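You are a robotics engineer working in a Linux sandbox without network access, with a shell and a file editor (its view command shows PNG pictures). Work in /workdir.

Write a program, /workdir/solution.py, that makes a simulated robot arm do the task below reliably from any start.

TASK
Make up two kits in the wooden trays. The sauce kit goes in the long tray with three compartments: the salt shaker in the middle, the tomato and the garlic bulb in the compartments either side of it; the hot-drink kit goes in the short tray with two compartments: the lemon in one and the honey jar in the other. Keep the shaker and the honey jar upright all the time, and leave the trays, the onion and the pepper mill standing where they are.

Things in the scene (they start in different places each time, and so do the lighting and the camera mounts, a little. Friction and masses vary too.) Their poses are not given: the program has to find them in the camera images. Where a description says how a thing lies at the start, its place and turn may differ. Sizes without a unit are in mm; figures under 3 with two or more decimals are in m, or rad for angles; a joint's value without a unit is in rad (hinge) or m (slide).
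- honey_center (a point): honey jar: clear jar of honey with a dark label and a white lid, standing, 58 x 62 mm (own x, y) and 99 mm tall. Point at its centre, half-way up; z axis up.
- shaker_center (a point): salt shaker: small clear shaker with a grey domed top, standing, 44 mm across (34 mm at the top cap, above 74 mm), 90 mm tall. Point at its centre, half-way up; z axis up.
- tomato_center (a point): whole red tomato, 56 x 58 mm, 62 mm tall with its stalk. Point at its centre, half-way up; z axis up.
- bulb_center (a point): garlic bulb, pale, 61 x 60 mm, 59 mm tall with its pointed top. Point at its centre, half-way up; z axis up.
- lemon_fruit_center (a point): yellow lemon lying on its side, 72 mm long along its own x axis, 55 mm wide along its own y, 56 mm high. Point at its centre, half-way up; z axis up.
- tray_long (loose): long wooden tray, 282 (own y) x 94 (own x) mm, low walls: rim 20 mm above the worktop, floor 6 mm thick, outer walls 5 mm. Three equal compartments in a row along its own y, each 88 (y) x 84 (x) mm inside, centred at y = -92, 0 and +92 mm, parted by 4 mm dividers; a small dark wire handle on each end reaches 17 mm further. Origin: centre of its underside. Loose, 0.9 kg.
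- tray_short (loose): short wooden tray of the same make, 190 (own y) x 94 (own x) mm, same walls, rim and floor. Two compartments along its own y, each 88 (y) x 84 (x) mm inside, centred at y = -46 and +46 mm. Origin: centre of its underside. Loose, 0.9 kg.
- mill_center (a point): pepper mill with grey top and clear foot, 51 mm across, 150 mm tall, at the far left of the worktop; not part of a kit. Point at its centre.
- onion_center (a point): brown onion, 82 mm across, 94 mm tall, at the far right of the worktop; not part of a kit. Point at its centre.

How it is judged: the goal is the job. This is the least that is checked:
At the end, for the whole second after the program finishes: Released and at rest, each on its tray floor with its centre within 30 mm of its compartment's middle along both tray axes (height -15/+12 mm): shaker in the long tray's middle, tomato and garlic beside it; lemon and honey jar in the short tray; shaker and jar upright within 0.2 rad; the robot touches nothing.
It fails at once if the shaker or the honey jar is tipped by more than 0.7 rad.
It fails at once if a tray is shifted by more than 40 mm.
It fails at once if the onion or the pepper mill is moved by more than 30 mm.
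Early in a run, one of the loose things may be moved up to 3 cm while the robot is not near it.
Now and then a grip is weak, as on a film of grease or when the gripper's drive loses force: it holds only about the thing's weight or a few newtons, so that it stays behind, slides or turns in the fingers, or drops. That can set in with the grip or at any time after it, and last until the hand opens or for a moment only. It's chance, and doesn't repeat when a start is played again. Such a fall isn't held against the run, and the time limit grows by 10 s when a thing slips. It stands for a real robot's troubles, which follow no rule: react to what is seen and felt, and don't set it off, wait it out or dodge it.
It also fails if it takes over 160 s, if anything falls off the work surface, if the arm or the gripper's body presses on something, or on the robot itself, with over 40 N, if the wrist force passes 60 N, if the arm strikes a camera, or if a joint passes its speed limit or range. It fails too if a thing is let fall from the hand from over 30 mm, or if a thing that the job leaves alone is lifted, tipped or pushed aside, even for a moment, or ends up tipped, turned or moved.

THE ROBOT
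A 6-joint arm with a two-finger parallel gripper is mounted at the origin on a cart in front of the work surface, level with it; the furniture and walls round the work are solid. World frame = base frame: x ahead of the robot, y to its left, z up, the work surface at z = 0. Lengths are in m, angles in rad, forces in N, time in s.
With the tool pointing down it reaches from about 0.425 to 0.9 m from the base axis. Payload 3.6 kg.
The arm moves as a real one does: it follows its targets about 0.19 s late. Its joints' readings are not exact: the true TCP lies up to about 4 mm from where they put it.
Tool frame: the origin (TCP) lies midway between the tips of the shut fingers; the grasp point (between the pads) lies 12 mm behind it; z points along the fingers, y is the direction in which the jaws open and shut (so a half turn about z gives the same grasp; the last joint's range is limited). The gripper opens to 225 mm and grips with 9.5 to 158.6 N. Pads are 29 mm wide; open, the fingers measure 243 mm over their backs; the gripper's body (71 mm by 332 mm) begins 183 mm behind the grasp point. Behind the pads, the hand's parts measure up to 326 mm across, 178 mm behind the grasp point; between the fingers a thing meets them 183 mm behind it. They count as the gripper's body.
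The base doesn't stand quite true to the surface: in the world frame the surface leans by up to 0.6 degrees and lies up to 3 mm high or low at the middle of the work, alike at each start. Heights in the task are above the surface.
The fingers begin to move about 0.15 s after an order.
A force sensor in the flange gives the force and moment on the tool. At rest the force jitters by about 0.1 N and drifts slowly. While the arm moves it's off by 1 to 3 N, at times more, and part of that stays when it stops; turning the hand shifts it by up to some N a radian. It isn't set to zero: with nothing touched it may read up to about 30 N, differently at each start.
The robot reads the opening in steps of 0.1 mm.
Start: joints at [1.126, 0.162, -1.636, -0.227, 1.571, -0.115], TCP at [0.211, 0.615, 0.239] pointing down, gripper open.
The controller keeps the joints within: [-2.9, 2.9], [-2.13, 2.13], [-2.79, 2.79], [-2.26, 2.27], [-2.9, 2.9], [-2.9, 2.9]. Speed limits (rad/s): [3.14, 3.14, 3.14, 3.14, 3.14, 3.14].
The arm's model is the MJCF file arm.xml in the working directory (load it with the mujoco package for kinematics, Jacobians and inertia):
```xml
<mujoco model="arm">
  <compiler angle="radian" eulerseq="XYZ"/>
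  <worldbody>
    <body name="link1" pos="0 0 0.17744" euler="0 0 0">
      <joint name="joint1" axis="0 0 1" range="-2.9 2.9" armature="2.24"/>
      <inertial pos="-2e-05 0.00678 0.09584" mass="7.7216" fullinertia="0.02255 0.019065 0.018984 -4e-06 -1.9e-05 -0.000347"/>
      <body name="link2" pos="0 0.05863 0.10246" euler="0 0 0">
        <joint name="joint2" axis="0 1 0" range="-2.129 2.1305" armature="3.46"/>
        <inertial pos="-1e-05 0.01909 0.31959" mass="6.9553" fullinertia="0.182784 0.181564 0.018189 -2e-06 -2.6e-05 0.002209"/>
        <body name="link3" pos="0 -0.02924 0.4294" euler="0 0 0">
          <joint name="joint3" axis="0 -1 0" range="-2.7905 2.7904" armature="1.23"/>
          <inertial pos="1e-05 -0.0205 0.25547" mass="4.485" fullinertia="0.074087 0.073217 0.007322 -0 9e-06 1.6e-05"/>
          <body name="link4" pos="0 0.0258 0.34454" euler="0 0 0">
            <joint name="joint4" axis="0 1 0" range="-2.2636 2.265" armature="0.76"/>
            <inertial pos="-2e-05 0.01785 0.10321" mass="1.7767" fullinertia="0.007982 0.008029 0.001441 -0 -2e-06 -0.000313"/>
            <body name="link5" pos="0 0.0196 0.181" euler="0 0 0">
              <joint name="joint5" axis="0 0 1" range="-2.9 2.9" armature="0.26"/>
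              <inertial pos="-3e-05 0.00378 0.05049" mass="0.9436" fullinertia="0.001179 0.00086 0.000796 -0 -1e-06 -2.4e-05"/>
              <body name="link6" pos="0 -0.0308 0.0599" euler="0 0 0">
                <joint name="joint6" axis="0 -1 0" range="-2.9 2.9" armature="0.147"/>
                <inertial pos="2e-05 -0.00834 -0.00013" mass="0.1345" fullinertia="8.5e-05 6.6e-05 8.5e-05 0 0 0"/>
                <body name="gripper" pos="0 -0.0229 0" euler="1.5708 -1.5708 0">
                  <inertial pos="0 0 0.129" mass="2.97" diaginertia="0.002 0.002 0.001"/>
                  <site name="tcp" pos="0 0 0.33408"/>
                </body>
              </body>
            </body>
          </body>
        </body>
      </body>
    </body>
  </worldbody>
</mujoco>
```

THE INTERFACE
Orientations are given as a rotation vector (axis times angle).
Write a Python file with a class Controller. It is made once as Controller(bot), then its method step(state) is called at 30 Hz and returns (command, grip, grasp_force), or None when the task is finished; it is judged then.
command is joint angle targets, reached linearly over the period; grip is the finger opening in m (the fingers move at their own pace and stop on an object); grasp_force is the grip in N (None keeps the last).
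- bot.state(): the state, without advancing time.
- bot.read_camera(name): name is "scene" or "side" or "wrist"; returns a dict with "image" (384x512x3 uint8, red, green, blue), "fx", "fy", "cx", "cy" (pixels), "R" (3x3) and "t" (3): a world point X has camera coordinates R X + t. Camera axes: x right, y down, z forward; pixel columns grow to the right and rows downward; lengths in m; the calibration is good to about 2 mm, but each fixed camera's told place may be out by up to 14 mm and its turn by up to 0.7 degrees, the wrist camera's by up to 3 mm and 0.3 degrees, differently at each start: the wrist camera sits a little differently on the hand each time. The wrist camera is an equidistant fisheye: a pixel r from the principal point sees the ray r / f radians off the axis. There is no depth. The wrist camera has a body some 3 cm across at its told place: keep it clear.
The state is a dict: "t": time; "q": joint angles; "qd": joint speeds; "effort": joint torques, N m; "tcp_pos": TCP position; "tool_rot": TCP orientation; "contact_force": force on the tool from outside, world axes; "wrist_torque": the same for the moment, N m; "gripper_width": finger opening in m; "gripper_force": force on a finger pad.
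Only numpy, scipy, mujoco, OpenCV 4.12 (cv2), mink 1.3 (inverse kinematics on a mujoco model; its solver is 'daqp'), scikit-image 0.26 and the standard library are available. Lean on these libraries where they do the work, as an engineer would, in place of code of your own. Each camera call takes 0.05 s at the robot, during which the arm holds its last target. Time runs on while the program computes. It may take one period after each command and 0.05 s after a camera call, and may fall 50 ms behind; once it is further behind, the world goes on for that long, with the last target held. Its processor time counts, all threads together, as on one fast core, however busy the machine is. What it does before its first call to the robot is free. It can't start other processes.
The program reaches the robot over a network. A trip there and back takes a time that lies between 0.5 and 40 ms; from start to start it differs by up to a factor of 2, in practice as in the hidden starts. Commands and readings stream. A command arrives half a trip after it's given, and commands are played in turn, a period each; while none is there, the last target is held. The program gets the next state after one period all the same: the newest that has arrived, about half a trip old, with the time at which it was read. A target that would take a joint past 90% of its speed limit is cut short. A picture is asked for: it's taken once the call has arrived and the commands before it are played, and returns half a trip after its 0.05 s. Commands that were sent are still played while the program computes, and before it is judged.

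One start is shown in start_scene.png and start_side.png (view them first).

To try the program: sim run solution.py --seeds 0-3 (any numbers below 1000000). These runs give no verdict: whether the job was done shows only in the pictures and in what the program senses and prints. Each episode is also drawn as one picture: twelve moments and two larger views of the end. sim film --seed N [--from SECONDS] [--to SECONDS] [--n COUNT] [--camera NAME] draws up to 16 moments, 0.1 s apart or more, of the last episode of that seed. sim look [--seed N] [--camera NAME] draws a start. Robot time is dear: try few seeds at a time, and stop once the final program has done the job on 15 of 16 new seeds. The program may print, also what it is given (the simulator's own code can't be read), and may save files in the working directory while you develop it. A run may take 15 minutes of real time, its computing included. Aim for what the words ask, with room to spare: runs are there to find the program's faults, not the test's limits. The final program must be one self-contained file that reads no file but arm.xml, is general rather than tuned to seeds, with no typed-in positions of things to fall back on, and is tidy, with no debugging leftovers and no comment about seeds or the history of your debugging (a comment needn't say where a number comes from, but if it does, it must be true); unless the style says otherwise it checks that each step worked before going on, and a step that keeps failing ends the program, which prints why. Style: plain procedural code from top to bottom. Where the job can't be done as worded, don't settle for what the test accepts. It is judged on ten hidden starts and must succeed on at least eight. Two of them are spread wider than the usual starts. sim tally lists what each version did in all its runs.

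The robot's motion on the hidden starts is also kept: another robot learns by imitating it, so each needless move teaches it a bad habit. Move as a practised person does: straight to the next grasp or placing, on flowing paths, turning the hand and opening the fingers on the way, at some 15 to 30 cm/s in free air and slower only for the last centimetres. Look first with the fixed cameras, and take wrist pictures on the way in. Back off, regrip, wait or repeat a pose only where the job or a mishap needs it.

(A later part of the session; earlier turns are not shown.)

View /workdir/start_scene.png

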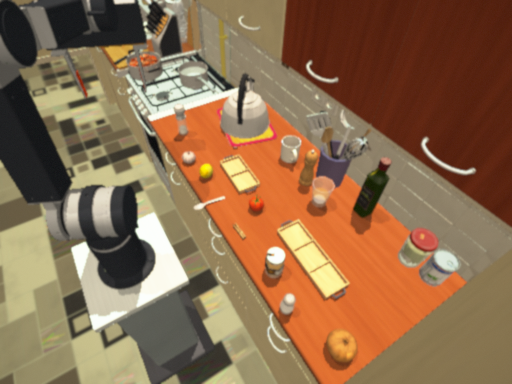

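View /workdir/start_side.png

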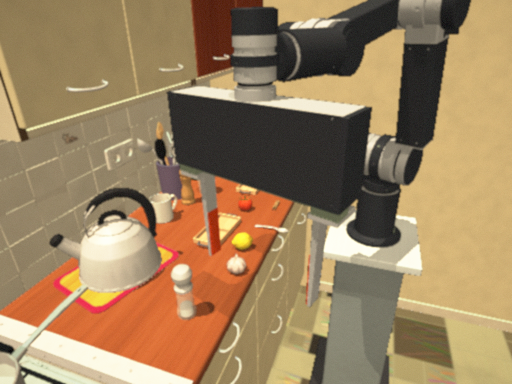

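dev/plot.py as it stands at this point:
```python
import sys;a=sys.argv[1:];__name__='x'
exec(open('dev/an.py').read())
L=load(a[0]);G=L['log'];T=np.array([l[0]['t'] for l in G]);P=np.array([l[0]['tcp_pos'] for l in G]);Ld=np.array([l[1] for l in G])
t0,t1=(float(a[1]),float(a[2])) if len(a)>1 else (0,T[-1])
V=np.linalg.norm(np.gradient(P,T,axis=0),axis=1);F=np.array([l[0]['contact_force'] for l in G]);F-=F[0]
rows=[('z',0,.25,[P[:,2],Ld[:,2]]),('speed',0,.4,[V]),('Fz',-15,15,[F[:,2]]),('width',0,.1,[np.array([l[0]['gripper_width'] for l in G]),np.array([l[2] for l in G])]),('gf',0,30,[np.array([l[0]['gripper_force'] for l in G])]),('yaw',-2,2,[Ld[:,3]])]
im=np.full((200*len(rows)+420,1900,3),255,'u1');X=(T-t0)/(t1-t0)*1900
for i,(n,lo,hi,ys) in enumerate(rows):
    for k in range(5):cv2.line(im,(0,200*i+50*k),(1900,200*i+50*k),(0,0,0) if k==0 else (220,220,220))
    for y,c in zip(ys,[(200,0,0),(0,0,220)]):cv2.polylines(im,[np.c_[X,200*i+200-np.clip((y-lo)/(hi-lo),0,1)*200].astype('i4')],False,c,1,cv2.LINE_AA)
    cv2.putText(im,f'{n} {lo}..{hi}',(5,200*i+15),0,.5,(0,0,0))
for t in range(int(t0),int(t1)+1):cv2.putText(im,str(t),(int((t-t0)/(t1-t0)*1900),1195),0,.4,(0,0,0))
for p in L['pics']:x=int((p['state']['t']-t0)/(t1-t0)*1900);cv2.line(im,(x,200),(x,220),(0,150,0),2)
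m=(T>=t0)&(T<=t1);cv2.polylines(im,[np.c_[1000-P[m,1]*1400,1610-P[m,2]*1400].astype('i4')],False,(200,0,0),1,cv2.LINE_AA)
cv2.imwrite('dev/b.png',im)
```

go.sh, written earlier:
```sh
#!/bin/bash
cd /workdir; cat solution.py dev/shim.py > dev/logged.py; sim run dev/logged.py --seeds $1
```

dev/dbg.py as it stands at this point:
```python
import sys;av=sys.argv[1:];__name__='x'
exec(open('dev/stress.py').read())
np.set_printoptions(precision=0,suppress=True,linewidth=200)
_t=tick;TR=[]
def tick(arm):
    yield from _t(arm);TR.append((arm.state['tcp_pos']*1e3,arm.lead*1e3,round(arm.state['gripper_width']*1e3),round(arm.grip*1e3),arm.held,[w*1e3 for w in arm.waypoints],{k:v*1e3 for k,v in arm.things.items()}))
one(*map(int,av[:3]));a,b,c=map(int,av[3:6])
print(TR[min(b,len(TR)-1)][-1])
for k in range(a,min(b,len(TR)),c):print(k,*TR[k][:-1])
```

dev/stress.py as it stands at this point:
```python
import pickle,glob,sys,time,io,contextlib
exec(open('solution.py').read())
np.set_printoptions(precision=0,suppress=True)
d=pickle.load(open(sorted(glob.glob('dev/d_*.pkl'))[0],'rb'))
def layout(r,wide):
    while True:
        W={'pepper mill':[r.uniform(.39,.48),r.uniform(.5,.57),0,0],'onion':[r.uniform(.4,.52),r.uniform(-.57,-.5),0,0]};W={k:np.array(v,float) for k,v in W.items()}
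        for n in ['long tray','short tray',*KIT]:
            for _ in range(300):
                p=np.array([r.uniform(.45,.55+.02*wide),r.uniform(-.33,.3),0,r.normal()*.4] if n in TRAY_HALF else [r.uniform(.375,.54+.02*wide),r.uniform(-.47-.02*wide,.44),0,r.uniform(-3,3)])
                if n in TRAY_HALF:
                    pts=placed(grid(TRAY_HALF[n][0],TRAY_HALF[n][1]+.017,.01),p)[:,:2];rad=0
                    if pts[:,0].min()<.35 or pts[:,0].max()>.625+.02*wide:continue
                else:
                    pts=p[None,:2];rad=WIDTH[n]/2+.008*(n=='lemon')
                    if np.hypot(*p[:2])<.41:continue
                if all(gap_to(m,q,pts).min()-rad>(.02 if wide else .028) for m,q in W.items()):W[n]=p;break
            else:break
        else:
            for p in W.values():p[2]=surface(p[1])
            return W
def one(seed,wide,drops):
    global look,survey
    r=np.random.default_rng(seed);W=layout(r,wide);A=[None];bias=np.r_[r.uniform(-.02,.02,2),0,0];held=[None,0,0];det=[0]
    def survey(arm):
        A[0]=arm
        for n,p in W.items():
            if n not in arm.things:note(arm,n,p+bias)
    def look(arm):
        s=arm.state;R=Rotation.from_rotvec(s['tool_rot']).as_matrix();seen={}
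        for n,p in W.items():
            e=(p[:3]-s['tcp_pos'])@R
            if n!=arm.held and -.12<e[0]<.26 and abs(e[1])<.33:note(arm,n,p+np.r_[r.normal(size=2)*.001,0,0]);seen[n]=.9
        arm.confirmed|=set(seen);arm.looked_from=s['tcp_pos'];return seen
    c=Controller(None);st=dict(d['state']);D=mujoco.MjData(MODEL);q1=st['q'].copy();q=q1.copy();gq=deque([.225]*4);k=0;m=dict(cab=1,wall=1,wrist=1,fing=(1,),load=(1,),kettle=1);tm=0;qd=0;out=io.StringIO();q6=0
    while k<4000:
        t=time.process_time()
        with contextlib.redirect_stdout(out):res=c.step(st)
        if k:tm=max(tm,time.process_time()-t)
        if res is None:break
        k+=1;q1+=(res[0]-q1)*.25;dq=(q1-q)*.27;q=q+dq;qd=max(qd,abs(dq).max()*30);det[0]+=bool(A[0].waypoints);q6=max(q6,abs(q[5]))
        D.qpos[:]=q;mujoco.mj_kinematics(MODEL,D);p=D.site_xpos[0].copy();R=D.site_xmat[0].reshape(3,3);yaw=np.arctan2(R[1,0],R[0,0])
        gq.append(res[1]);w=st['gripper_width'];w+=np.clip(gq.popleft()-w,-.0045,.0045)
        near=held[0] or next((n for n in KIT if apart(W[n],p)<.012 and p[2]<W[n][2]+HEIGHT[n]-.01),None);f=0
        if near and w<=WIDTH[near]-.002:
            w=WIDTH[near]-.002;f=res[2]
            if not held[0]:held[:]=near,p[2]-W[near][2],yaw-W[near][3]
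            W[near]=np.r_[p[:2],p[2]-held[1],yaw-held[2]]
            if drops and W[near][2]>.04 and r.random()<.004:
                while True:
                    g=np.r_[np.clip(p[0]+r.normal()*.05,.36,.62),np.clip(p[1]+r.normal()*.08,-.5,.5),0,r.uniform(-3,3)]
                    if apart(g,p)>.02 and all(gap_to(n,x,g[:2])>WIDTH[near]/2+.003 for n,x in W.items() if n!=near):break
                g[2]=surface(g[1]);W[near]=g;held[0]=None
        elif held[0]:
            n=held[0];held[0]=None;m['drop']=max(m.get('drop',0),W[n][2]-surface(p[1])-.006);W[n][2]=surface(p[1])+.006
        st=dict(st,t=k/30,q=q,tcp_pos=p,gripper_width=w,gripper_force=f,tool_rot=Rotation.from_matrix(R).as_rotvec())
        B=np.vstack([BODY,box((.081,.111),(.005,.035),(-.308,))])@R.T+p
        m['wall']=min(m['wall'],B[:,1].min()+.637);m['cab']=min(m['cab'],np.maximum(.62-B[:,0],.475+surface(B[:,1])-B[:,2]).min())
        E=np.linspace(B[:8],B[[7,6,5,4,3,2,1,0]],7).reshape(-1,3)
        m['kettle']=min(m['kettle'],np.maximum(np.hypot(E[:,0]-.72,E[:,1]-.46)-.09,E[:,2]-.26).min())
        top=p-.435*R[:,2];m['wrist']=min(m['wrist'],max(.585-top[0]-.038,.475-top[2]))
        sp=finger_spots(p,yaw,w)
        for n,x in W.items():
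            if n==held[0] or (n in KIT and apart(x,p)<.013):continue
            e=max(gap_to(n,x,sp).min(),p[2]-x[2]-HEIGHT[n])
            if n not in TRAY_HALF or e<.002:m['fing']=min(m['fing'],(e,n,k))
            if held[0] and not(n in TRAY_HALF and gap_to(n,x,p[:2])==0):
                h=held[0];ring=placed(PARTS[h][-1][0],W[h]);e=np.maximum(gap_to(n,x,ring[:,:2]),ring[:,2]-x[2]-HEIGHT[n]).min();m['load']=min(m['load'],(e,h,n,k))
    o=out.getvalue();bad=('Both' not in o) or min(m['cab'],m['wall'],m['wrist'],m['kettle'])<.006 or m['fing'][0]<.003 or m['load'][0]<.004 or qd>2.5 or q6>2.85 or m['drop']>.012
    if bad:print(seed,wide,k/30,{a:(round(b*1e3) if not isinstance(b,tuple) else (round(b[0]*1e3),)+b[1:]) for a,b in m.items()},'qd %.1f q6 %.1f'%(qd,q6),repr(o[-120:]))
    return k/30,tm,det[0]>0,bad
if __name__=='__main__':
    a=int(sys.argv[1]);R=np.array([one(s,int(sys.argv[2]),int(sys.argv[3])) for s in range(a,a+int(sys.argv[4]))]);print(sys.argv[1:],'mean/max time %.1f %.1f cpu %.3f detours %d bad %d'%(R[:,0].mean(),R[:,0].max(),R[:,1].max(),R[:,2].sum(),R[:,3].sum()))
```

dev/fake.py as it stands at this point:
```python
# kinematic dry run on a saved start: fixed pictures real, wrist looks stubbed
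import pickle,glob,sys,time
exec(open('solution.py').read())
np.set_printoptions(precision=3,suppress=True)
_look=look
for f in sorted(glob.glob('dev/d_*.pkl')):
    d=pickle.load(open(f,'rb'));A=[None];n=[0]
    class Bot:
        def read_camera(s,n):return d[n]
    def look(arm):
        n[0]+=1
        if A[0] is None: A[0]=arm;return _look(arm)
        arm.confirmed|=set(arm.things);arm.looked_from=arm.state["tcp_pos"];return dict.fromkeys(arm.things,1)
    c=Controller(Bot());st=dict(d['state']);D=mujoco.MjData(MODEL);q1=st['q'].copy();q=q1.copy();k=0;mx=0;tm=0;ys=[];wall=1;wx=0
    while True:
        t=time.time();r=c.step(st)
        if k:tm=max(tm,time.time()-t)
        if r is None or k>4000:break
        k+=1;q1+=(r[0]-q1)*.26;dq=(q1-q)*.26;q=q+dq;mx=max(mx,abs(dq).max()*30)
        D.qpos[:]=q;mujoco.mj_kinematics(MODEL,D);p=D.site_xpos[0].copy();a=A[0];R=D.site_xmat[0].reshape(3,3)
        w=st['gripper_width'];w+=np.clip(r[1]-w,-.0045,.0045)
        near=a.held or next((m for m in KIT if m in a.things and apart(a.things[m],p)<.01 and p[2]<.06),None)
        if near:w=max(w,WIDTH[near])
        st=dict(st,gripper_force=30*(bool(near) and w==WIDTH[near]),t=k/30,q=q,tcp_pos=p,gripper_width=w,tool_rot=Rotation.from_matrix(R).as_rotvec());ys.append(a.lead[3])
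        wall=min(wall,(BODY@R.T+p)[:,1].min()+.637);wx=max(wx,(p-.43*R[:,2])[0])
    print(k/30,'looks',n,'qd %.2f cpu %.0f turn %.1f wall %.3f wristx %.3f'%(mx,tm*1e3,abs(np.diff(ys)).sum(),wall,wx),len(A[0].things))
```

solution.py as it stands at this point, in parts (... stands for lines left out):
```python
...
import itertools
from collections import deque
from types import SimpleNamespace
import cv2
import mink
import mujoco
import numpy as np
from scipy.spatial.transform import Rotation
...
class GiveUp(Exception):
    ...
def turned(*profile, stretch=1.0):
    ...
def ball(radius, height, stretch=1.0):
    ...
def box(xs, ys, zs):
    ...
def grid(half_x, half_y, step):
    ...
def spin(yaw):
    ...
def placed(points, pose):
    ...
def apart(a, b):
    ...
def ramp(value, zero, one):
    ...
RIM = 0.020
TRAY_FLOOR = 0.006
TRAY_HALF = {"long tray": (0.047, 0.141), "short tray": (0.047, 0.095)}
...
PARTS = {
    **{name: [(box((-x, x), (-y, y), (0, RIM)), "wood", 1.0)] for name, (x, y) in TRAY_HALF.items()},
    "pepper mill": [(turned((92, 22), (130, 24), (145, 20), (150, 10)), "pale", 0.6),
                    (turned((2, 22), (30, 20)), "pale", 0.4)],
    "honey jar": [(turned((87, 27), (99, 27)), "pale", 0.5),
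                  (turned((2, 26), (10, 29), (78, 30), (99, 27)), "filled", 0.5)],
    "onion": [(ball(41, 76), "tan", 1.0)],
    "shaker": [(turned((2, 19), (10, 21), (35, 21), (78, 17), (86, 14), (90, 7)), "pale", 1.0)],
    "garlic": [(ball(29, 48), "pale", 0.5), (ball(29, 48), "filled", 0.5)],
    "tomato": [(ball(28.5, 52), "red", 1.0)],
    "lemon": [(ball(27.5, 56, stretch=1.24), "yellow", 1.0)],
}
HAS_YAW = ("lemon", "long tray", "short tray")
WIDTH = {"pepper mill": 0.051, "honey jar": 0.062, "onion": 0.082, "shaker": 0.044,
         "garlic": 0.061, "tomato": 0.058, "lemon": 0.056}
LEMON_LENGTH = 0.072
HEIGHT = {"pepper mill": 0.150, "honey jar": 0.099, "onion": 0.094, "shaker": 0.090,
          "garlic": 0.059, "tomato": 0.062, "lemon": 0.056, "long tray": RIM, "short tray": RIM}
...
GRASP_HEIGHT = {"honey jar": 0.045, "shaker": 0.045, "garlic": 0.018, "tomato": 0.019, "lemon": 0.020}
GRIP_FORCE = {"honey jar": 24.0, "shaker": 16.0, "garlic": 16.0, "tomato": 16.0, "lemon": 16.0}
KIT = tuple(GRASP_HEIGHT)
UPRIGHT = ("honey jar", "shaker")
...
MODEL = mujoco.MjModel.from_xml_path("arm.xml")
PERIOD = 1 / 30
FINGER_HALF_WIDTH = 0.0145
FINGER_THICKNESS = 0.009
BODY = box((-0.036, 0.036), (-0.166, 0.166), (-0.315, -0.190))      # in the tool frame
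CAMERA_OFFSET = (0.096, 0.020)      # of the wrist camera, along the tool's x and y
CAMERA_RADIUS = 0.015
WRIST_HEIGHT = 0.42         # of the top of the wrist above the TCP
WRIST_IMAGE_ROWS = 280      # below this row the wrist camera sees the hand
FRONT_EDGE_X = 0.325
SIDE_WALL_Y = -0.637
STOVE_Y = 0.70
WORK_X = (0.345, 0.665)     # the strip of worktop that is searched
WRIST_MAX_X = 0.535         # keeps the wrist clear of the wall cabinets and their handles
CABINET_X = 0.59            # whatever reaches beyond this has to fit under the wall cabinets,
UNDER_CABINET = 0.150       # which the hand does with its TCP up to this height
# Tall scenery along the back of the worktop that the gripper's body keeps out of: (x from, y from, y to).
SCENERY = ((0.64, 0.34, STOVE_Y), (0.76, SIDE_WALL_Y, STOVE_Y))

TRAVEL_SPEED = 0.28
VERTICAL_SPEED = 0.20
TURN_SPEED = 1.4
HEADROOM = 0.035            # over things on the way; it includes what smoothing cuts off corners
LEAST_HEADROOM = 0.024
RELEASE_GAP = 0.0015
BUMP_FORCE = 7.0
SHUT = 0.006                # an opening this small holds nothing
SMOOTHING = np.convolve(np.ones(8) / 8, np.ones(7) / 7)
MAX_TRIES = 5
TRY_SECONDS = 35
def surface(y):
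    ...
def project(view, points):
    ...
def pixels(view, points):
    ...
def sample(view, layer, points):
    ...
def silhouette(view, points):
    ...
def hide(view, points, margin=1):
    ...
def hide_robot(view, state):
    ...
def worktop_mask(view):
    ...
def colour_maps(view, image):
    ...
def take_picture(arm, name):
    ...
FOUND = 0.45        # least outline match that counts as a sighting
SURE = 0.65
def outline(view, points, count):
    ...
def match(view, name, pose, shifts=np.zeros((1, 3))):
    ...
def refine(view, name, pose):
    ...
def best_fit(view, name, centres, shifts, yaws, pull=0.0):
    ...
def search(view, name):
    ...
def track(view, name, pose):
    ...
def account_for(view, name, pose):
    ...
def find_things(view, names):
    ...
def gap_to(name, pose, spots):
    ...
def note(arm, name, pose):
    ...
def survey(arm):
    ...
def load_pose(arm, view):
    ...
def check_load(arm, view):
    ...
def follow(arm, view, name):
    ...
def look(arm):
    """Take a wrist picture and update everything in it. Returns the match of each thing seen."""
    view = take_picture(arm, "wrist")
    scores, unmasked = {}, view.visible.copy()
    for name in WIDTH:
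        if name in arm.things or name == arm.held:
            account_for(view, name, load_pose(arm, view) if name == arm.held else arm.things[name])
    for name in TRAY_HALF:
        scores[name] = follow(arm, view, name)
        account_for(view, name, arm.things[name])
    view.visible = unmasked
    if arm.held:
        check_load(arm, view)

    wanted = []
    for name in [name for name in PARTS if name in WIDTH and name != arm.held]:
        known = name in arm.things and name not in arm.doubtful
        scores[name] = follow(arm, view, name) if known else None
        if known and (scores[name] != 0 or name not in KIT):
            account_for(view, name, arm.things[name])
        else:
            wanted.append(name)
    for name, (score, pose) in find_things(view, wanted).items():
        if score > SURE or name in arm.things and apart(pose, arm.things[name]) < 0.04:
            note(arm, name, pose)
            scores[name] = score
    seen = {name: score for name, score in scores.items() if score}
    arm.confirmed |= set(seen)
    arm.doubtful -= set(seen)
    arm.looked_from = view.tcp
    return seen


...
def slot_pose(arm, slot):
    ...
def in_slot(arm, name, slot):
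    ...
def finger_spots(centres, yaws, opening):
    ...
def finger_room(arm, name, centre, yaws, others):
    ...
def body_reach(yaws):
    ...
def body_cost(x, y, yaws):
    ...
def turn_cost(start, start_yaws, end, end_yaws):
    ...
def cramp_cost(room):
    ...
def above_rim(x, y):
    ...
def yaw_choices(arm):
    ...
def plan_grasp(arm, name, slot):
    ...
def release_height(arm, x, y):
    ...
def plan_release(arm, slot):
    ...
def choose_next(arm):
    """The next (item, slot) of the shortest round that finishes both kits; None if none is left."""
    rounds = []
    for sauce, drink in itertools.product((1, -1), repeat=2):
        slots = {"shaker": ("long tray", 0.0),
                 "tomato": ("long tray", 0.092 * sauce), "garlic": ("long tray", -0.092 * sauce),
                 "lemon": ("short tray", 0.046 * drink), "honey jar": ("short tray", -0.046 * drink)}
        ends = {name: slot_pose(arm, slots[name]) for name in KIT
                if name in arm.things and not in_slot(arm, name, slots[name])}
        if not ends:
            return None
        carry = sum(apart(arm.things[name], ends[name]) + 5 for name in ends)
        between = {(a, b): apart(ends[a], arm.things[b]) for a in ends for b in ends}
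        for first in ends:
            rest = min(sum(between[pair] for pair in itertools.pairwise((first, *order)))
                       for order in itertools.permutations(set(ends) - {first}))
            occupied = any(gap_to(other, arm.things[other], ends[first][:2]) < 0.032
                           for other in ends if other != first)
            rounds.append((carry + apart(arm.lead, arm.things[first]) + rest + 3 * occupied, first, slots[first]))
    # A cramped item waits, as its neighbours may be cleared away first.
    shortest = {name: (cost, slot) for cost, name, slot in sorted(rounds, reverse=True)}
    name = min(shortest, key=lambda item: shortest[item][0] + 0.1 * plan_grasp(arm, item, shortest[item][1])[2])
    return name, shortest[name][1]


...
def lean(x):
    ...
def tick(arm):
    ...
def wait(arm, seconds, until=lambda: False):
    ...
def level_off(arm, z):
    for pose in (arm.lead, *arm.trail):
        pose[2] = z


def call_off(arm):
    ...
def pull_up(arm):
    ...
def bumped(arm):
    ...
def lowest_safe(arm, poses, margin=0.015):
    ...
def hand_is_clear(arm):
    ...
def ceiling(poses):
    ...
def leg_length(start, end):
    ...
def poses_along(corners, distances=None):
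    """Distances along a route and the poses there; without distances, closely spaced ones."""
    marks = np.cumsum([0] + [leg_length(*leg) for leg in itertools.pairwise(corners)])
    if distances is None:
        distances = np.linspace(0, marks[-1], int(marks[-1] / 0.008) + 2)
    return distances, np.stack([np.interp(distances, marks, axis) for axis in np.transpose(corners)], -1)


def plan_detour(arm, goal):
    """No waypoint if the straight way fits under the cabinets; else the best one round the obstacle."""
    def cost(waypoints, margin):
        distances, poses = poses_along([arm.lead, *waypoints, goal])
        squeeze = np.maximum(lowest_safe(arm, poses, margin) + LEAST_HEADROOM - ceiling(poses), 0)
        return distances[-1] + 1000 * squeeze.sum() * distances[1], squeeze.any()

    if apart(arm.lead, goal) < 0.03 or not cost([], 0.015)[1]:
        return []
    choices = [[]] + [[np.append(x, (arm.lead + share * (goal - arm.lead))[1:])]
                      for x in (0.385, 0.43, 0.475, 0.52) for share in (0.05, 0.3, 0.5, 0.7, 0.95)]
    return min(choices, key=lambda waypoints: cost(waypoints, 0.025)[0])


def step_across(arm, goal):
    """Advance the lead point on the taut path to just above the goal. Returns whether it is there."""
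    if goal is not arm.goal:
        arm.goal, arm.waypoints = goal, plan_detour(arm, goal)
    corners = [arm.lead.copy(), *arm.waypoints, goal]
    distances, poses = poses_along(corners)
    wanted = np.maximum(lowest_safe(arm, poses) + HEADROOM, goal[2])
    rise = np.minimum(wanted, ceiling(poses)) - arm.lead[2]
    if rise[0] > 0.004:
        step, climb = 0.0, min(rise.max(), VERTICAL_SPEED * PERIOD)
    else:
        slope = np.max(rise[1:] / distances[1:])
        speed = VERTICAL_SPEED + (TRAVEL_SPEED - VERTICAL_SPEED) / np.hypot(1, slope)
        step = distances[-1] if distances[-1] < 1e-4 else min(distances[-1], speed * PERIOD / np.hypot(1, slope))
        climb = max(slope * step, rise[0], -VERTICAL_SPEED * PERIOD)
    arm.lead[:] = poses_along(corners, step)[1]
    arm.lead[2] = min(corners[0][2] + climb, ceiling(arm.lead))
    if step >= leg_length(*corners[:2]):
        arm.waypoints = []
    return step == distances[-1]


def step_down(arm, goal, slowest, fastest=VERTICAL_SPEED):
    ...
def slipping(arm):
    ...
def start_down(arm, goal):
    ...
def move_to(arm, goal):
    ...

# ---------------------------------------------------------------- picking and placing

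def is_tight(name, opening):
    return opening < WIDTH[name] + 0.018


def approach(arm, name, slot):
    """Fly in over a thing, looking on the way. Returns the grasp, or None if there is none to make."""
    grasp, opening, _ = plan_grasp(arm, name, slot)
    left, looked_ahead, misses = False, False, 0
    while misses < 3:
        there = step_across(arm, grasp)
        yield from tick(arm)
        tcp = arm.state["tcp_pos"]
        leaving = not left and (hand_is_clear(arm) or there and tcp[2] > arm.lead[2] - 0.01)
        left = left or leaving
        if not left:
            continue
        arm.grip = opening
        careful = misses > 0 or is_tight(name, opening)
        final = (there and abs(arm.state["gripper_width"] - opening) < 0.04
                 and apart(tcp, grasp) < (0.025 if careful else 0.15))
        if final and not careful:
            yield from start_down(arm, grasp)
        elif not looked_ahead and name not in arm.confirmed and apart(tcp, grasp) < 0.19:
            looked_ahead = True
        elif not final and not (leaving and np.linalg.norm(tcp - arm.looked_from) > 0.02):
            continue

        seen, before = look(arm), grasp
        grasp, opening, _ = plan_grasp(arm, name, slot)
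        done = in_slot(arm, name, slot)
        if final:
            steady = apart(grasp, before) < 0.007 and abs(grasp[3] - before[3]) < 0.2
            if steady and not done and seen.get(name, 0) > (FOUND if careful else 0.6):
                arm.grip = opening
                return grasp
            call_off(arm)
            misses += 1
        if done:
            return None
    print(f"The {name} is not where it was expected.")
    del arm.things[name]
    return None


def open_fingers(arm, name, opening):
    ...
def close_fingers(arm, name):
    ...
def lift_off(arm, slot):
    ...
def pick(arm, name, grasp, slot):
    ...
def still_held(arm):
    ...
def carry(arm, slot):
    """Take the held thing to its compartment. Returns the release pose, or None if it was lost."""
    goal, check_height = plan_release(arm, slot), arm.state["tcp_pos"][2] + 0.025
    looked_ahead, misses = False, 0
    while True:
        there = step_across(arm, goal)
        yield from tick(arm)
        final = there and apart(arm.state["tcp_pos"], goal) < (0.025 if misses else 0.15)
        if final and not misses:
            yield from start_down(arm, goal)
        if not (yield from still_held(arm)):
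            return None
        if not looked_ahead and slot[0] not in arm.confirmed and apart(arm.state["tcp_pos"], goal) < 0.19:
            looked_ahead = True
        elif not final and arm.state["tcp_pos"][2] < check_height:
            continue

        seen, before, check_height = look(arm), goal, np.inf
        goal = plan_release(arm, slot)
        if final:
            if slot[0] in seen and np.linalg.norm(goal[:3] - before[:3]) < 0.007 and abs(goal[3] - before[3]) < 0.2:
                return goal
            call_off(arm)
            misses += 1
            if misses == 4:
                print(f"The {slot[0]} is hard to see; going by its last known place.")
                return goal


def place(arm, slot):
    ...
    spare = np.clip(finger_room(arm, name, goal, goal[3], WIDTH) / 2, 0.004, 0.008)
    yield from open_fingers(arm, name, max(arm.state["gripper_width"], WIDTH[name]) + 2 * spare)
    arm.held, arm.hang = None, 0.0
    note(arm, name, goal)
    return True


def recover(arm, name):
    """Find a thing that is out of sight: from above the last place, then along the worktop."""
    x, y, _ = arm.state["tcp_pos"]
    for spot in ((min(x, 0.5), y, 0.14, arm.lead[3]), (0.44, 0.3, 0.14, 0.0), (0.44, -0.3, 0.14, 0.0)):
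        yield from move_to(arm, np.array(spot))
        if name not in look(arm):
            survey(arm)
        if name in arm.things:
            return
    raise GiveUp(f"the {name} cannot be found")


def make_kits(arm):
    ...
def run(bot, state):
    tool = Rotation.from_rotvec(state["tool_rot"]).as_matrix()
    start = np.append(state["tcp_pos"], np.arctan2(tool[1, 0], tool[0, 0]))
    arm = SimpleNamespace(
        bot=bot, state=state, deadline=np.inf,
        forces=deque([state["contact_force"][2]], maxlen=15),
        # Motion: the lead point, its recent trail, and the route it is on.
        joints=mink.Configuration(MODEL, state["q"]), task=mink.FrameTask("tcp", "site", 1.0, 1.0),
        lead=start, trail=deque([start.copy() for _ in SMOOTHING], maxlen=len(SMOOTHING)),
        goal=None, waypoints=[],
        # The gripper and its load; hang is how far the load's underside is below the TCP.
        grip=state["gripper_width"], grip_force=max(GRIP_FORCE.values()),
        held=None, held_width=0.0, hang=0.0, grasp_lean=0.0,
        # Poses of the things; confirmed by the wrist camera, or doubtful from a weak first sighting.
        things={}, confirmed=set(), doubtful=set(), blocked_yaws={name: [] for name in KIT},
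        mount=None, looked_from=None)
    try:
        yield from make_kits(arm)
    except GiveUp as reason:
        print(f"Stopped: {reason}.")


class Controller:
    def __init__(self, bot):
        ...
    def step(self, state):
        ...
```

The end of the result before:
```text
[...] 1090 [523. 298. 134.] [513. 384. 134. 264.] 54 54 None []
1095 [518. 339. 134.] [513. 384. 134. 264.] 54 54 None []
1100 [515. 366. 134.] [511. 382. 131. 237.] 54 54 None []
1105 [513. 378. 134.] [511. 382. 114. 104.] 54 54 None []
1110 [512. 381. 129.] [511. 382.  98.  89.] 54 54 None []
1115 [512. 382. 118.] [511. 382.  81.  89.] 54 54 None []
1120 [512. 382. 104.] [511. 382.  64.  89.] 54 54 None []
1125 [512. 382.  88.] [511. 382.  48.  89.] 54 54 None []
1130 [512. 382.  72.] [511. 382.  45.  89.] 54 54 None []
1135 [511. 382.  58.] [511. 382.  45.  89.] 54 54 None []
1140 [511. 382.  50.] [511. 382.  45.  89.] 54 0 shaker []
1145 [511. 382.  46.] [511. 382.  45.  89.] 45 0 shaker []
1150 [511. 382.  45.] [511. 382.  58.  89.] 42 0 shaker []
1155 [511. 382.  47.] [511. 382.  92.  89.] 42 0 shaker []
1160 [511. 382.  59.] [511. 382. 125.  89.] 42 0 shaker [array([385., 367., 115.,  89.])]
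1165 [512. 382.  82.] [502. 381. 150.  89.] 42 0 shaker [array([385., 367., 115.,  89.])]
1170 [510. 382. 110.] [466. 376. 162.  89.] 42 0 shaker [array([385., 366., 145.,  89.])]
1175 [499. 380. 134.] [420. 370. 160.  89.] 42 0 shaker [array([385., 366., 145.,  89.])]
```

```bash
cd /workdir; python - <<'E'
s=open('solution.py').read()
def rep(a,b):
    global s
    assert s.count(a)==1,a
    s=s.replace(a,b)
rep('arm.looked_from = view.tcp','arm.looked_at = arm.state["t"]')
rep('mount=None, looked_from=None)','mount=None, looked_at=None)')
rep('''    left, looked_ahead, misses = False, False, 0
''','''    just_looked = arm.state["t"] - arm.looked_at < 0.1
    left, looked_ahead, misses = False, False, 0
''')
rep('(leaving and np.linalg.norm(tcp - arm.looked_from) > 0.02)','(leaving and not just_looked)')
a=s.index('def plan_detour(');b=s.index('def step_across(')
s=s[:a]+'''def squeeze(arm, poses, margin):
    """How much too low the cabinets are for passing over the things, for each pose."""
    return np.maximum(lowest_safe(arm, poses, margin) + LEAST_HEADROOM - ceiling(poses), 0)


def plan_detour(arm, goal):
    """No waypoint if the straight way fits under the cabinets; else the best one round the obstacle."""
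    if apart(arm.lead, goal) < 0.03 or not squeeze(arm, poses_along([arm.lead, goal])[1], 0.015).any():
        return []
    choices = [[]]
    for share, inward in ((0.05, 0), (0.05, 0.05), (0.3, 0), (0.5, 0), (0.7, 0), (0.95, 0), (0.95, 0.05)):
        _, y, z, yaw = arm.lead + share * (goal - arm.lead)
        choices += [[np.array([x, y - inward * np.sign(y), z, yaw])] for x in (0.385, 0.43, 0.475, 0.52)]
    costs = []
    for waypoints in choices:
        distances, poses = poses_along([arm.lead, *waypoints, goal])
        tight = 4 * squeeze(arm, poses, 0.012) + squeeze(arm, poses, 0.028)
        costs.append(distances[-1] + 500 * tight.sum() * distances[1])
    return choices[np.argmin(costs)]


'''+s[b:]
a=s.index('def recover(');b=s.index('def run(')
s=s[:a]+'''def look_from(arm, x, y, yaw):
    yield from move_to(arm, np.array([min(x, 0.5), y, 0.14, yaw]))
    return look(arm)


def recover(arm, name):
    """Find a thing that is missing: from where the hand is, then along the worktop."""
    x, y, _ = arm.state["tcp_pos"]
    for spot in ((x, y, arm.lead[3]), (0.44, 0.3, 0.0), (0.44, -0.3, 0.0)):
        if name not in (yield from look_from(arm, *spot)):
            survey(arm)
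        if name in arm.things:
            return
    raise GiveUp(f"the {name} cannot be found")


def inspect(arm, name):
    """Go and see a thing that should be in its compartment but has not been seen there."""
    x, y, _, _ = arm.things[name]
    if name not in (yield from look_from(arm, x, np.clip(y, -0.42, 0.42), 0.0)):
        del arm.things[name]


def transfer(arm, name, slot):
    """One try at moving a thing to its compartment."""
    grasp = yield from approach(arm, name, slot)
    if grasp is None or not (yield from pick(arm, name, grasp, slot)):
        return
    if not (yield from place(arm, slot)):
        print(f"The {name} slipped out of the fingers.")
        arm.held, arm.hang, arm.grip = None, 0.0, WIDTH[name] + 0.01


def make_kits(arm):
    """The whole job: move items until each has been seen in its compartment."""
    survey(arm)
    for tray in TRAY_HALF:
        if tray not in arm.things:
            raise GiveUp(f"the {tray} cannot be found")
    look(arm)

    tries = dict.fromkeys(KIT, 0)
    while True:
        arm.deadline = arm.state["t"] + TRY_SECONDS
        choice = choose_next(arm)
        if choice is None:
            yield from move_to(arm, arm.lead.copy())
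            look(arm)
            choice = choose_next(arm)
        unseen = [name for name in KIT if name not in arm.confirmed or name not in arm.things]
        if choice is None and not unseen:
            print("Both kits are made up.")
            return

        name, slot = choice or (unseen[0], None)
        tries[name] += 1
        if tries[name] > MAX_TRIES:
            raise GiveUp(f"the {name} is not in its compartment after {MAX_TRIES} tries")
        if slot:
            yield from transfer(arm, name, slot)
        elif name in arm.things:
            yield from inspect(arm, name)
        if name not in arm.things:
            arm.confirmed.discard(name)
            yield from recover(arm, name)


'''+s[b:]
rep('unseen = [name for name in KIT if name not in arm.confirmed or name not in arm.things]','unseen = [name for name in KIT if name not in arm.confirmed]')
rep('''        carry = sum(''','''        carrying = sum(''')
rep('''            rounds.append((carry + apart(arm.lead, arm.things[first]) + rest + 3 * occupied, first, slots[first]))
''','''            cost = carrying + apart(arm.lead, arm.things[first]) + rest + 3 * occupied
            rounds.append((cost, first, slots[first]))
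''')
rep('''        carrying = sum(apart(arm.things[name], ends[name]) + 5 for name in ends)
''','''        # The charge per item keeps those already placed where they are.
        carrying = sum(apart(arm.things[name], ends[name]) + 5 for name in ends)
''')
rep('''        if final:
            if slot[0] in seen and np.linalg.norm(goal[:3] - before[:3]) < 0.007 and abs(goal[3] - before[3]) < 0.2:
                return goal
''','''        if final:
            if slot[0] in seen and is_steady(before, goal):
                return goal
''')
rep('''            steady = apart(grasp, before) < 0.007 and abs(grasp[3] - before[3]) < 0.2
            if steady and not done''','''            if is_steady(before, grasp) and not done''')
rep('''def approach(''','''def is_steady(before, after):
    """Whether a change of plan is small enough to be absorbed on the way down."""
    return np.linalg.norm(after[:3] - before[:3]) < 0.008 and abs(after[3] - before[3]) < 0.2


def approach(''')
rep('''                print(f"The {slot[0]} is hard to see; going by its last known place.")
                return goal
''','''                if slot[0] not in arm.confirmed:
                    raise GiveUp(f"the {slot[0]} cannot be made out from above")
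                return goal
''')
open('solution.py','w').write(s)
for f in('dev/stress.py','dev/fake.py'):
    t=open(f).read().replace("arm.looked_from=s['tcp_pos']","arm.looked_at=s['t']").replace('arm.looked_from=arm.state["tcp_pos"]','arm.looked_at=arm.state["t"]');open(f,'w').write(t)
E
export OMP_NUM_THREADS=1; (python dev/stress.py 500 1 0 70 & python dev/stress.py 600 1 0 70 & python dev/stress.py 700 0 0 70 & python dev/stress.py 800 0 1 60; wait)
```

```text
825 0 39.166666666666664 {'cab': -1, 'wall': 117, 'wrist': 13, 'fing': (16, 'tomato', 866), 'load': (19, 'lemon', 'short tray', 1076), 'kettle': 73, 'drop': 2} qd 1.5 q6 1.7 'The lemon slipped out of the fingers.\nThe lemon slipped out of the fingers.\nBoth kits are made up.\n'
829 0 39.13333333333333 {'cab': 10, 'wall': 37, 'wrist': 13, 'fing': (-8, 'honey jar', 766), 'load': (10, 'garlic', 'shaker', 434), 'kettle': 117, 'drop': 2} qd 1.5 q6 1.8 'The garlic slipped out of the fingers.\nThe honey jar slipped out of the fingers.\nBoth kits are made up.\n'
840 0 44.4 {'cab': 17, 'wall': 123, 'wrist': 12, 'fing': (-2, 'garlic', 1128), 'load': (14, 'garlic', 'long tray', 1119), 'kettle': 44, 'drop': 6} qd 1.5 q6 2.2 'ut of the fingers.\nThe garlic slipped out of the fingers.\nThe garlic slipped out of the fingers.\nBoth kits are made up.\n'
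['800', '0', '1', '60'] mean/max time 32.8 45.8 cpu 0.161 detours 35 bad 3
708 0 5.6 {'cab': 11, 'wall': 464, 'wrist': 46, 'fing': (45, 'honey jar', 114), 'load': (31, 'tomato', 'honey jar', 119), 'kettle': 39} qd 0.6 q6 1.6 'Stopped: the long tray cannot be made out from above.\n'
724 0 28.066666666666666 {'cab': 12, 'wall': 185, 'wrist': 12, 'fing': (17, 'shaker', 763), 'load': (17, 'tomato', 'honey jar', 320), 'kettle': 3, 'drop': 3} qd 0.8 q6 2.5 'Both kits are made up.\n'
['700', '0', '0', '70'] mean/max time 28.5 35.2 cpu 0.167 detours 43 bad 2
656 1 29.133333333333333 {'cab': 13, 'wall': 48, 'wrist': 12, 'fing': (13, 'honey jar', 272), 'load': (14, 'lemon', 'honey jar', 276), 'kettle': 2, 'drop': 3} qd 1.5 q6 1.9 'Both kits are made up.\n'
['600', '1', '0', '70'] mean/max time 29.1 36.4 cpu 0.155 detours 41 bad 1
['500', '1', '0', '70'] mean/max time 30.0 36.3 cpu 0.155 detours 46 bad 0
```

```bash
cd /workdir; export OMP_NUM_THREADS=1; cat >> dev/dbg.py <<'E'
if len(av)>6:
    c=[(t[0][2]-1e3*ceiling(np.r_[t[0]/1e3,TR[max(k-12,0)][1][3]/1e3]),k) for k,t in enumerate(TR)];k=max(c)[1];print(max(c))
    for j in range(k-30,k+8,3):print(j,*TR[j][:-1])
    print(TR[k][-1])
E
python dev/dbg.py 825 0 1 0 0 1 x
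```

```text
825 0 39.166666666666664 {'cab': -1, 'wall': 117, 'wrist': 13, 'fing': (16, 'tomato', 866), 'load': (19, 'lemon', 'short tray', 1076), 'kettle': 73, 'drop': 2} qd 1.5 q6 1.7 'The lemon slipped out of the fingers.\nThe lemon slipped out of the fingers.\nBoth kits are made up.\n'
{'pepper mill': array([406., 507.,  -1.,   0.]), 'onion': array([ 476., -515.,    4.,    0.]), 'long tray': array([549., 207.,   1., -91.]), 'short tray': array([ 501., -161.,    2.,  404.]), 'honey jar': array([  429.,   401.,    -0., -1020.]), 'shaker': array([524., 434.,  -0., 182.]), 'garlic': array([  426.,    11.,     2., -1321.]), 'tomato': array([ 464., -393.,    3., -623.]), 'lemon': array([  418.,   262.,     1., -1342.])}
(np.float64(11.54246177450122), 975)
945 [414.   4. 134.] [  397.  -101.   166. -1540.] 54 0 lemon [array([  385.,  -194.,    37., -1540.])]
948 [410. -22. 143.] [  394.  -129.   166. -1540.] 54 0 lemon [array([  385.,  -194.,    37., -1540.])]
951 [407. -48. 151.] [  390.  -157.   166. -1540.] 54 0 lemon [array([  385.,  -194.,    37., -1540.])]
954 [403. -74. 157.] [  386.  -184.   164. -1540.] 54 0 lemon [array([  385.,  -194.,    37., -1540.])]
957 [ 400. -100.  161.] [  402.  -197.   161. -1540.] 54 0 lemon []
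960 [ 397. -127.  163.] [  430.  -200.   152. -1540.] 54 0 lemon []
963 [ 397. -151.  163.] [  458.  -204.   152. -1540.] 54 0 lemon []
966 [ 404. -170.  162.] [  471.  -205.   163. -1540.] 41 0 lemon []
969 [ 416. -184.  163.] [  471.  -205.   163. -1540.] 27 0 lemon []
972 [ 432. -193.  164.] [  471.  -205.   163. -1540.] 14 0 lemon []
975 [ 447. -199.  164.] [  471.  -205.   163. -1540.] 0 0 lemon []
978 [ 457. -202.  164.] [  449.  -200.   144. -1540.] 0 66 None []
981 [ 463. -203.  162.] [  447.  -199.   142. -1540.] 9 66 None []
{'pepper mill': array([407., 506.,  -1.,   0.]), 'onion': array([ 460., -524.,    4.,    0.]), 'long tray': array([534., 199.,   1., -91.]), 'short tray': array([ 487., -167.,    2.,  404.]), 'honey jar': array([  468.,  -129.,     8., -1020.]), 'garlic': array([  542.,   287.,     6., -2420.]), 'shaker': array([536., 199.,   7., 182.]), 'tomato': array([ 527.,  107.,    7., -623.])}
```

```bash
cd /workdir; python - <<'E'
s=open('solution.py').read()
def rep(a,b):
    global s
    assert s.count(a)==1,a
    s=s.replace(a,b)
rep('        pose[2] = z\n','        pose[2] = min(z, ceiling(pose))\n')
rep('LEAST_HEADROOM = 0.024','LEAST_HEADROOM = 0.020')
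rep('''                if slot[0] not in arm.confirmed:
                    raise GiveUp(f"the {slot[0]} cannot be made out from above")
''','''                print(f"The {slot[0]} is hard to make out; going by where it was last seen.")
''')
open('solution.py','w').write(s)
E
export OMP_NUM_THREADS=1; (python dev/stress.py 900 1 0 50 & python dev/stress.py 600 1 0 50 & python dev/stress.py 1000 0 0 50 & python dev/stress.py 820 0 1 40; wait); unset OMP_NUM_THREADS; dev/go.sh 30-33 | grep -v drawn; python dev/an.py 4 | grep -E "r_|final|False|recover|approach|hang [6-9]"; python dev/clear.py 4; python dev/plot.py $(ls dev/r_*.pkl | tail -1)
```

View /workdir/dev/b.png

```text
829 0 39.13333333333333 {'cab': 10, 'wall': 37, 'wrist': 13, 'fing': (-8, 'honey jar', 766), 'load': (10, 'garlic', 'shaker', 434), 'kettle': 117, 'drop': 2} qd 1.5 q6 1.8 'The garlic slipped out of the fingers.\nThe honey jar slipped out of the fingers.\nBoth kits are made up.\n'
840 0 44.4 {'cab': 17, 'wall': 123, 'wrist': 12, 'fing': (-2, 'garlic', 1128), 'load': (14, 'garlic', 'long tray', 1119), 'kettle': 44, 'drop': 6} qd 1.5 q6 2.2 'ut of the fingers.\nThe garlic slipped out of the fingers.\nThe garlic slipped out of the fingers.\nBoth kits are made up.\n'
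['820', '0', '1', '40'] mean/max time 33.6 45.8 cpu 0.164 detours 22 bad 2
['1000', '0', '0', '50'] mean/max time 28.3 33.8 cpu 0.176 detours 37 bad 0
932 1 27.533333333333335 {'cab': 22, 'wall': 195, 'wrist': 11, 'fing': (10, 'honey jar', 515), 'load': (22, 'tomato', 'short tray', 231), 'kettle': -4, 'drop': 3} qd 0.8 q6 2.3 'Both kits are made up.\n'
['900', '1', '0', '50'] mean/max time 29.0 34.5 cpu 0.181 detours 31 bad 1
['600', '1', '0', '50'] mean/max time 29.4 36.5 cpu 0.162 detours 24 bad 0
seed 30: ran (29.09 s, 0.29 s of it while the program computed)
  peaks (forces smoothed over 0.04 s; joint_speed as a share of its limit): {'wrist_N': 8.27, 'joint_speed': 0.39}
  printed:
    /workdir/dev/r_220625737_9d07.pkl
    Both kits are made up.
seed 31: ran (30.91 s, 0.34 s of it while the program computed)
  peaks (forces smoothed over 0.04 s; joint_speed as a share of its limit): {'wrist_N': 8.75, 'joint_speed': 0.28}
  printed:
    /workdir/dev/r_220625683_50df.pkl
    The grip on the garlic is weak.
    Both kits are made up.
seed 32: ran (28.65 s, 0.28 s of it while the program computed)
  peaks (forces smoothed over 0.04 s; joint_speed as a share of its limit): {'wrist_N': 8.32, 'joint_speed': 0.33}
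  printed:
    /workdir/dev/r_220625868_c259.pkl
    Both kits are made up.
seed 33: ran (29.53 s, 0.28 s of it while the program computed)
  peaks (forces smoothed over 0.04 s; joint_speed as a share of its limit): {'wrist_N': 9.01, 'joint_speed': 0.41}
  printed:
    /workdir/dev/r_220625873_1d34.pkl
    Both kits are made up.
4 run
dev/r_220625683_50df.pkl
  final  hon(-3,-1) sha(-2,3) gar(-2,-1) tom(-2,-0) lem(-0,-2) pics 25 cpu ms [  78.5  105.7  132.2  190.9  227.8 1509.9] maxdt 0.09
dev/r_220625737_9d07.pkl
  final  hon(0,-0) sha(-2,1) gar(2,2) tom(1,-1) lem(2,2) pics 24 cpu ms [ 110.9  121.3  124.2  134.2  156.3 1462. ] maxdt 0.09
dev/r_220625868_c259.pkl
  final  hon(-1,-5) sha(6,1) gar(3,-2) tom(5,2) lem(-5,4) pics 24 cpu ms [ 127.4  131.4  135.3  153.5  255.6 1480.7] maxdt 0.09
dev/r_220625873_1d34.pkl
  final  hon(-2,2) sha(4,0) gar(-0,1) tom(-1,2) lem(-2,-1) pics 25 cpu ms [ 101.   113.6  123.5  141.9  144.2 1462.2] maxdt 0.09
220625683_50df  lem 1/13 [0] tom 4/14 [1] sha 5/16 [3] gar 7/13 [4] hon 6/15 [2] 
      [(6, 'fing', 'long ', 21.3), (7, 'hone', 'long ', 24.8), (8, 'fing', 'short', 5.5), (21, 'garl', 'shake', 20.4), (22, 'hone', 'lemon', 27.8), (23, 'shak', 'tomat', 14.8)]
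220625737_9d07  sha 3/16 [1] hon 0/13 [4] lem 3/13 [5] tom 4/15 [4] gar 2/14 [3] 
      [(5, 'fing', 'long ', 26.8), (10, 'fing', 'short', 15.8), (14, 'fing', 'honey', 16.3), (18, 'toma', 'honey', 19.6), (20, 'lemo', 'short', 15.3), (23, 'fing', 'shake', 21.6)]
220625868_c259  lem 2/13 [3] tom 4/14 [3] sha 4/16 [1] gar 3/14 [5] hon 5/13 [2] 
      [(7, 'fing', 'long ', 19.7), (10, 'fing', 'short', 5.6), (15, 'fing', 'lemon', 26.4), (20, 'fing', 'onion', 21.6), (20, 'garl', 'long ', 19.0), (22, 'fing', 'shake', 20.1)]
220625873_1d34  hon 2/13 [1] lem 5/13 [3] gar 5/14 [3] tom 5/14 [1] sha 5/16 [5] 
      [(6, 'fing', 'long ', 17.7), (8, 'fing', 'short', 12.3), (17, 'lemo', 'honey', 11.2), (20, 'fing', 'garli', 20.9), (21, 'fing', 'honey', 7.9), (24, 'toma', 'long ', 21.5)]
```

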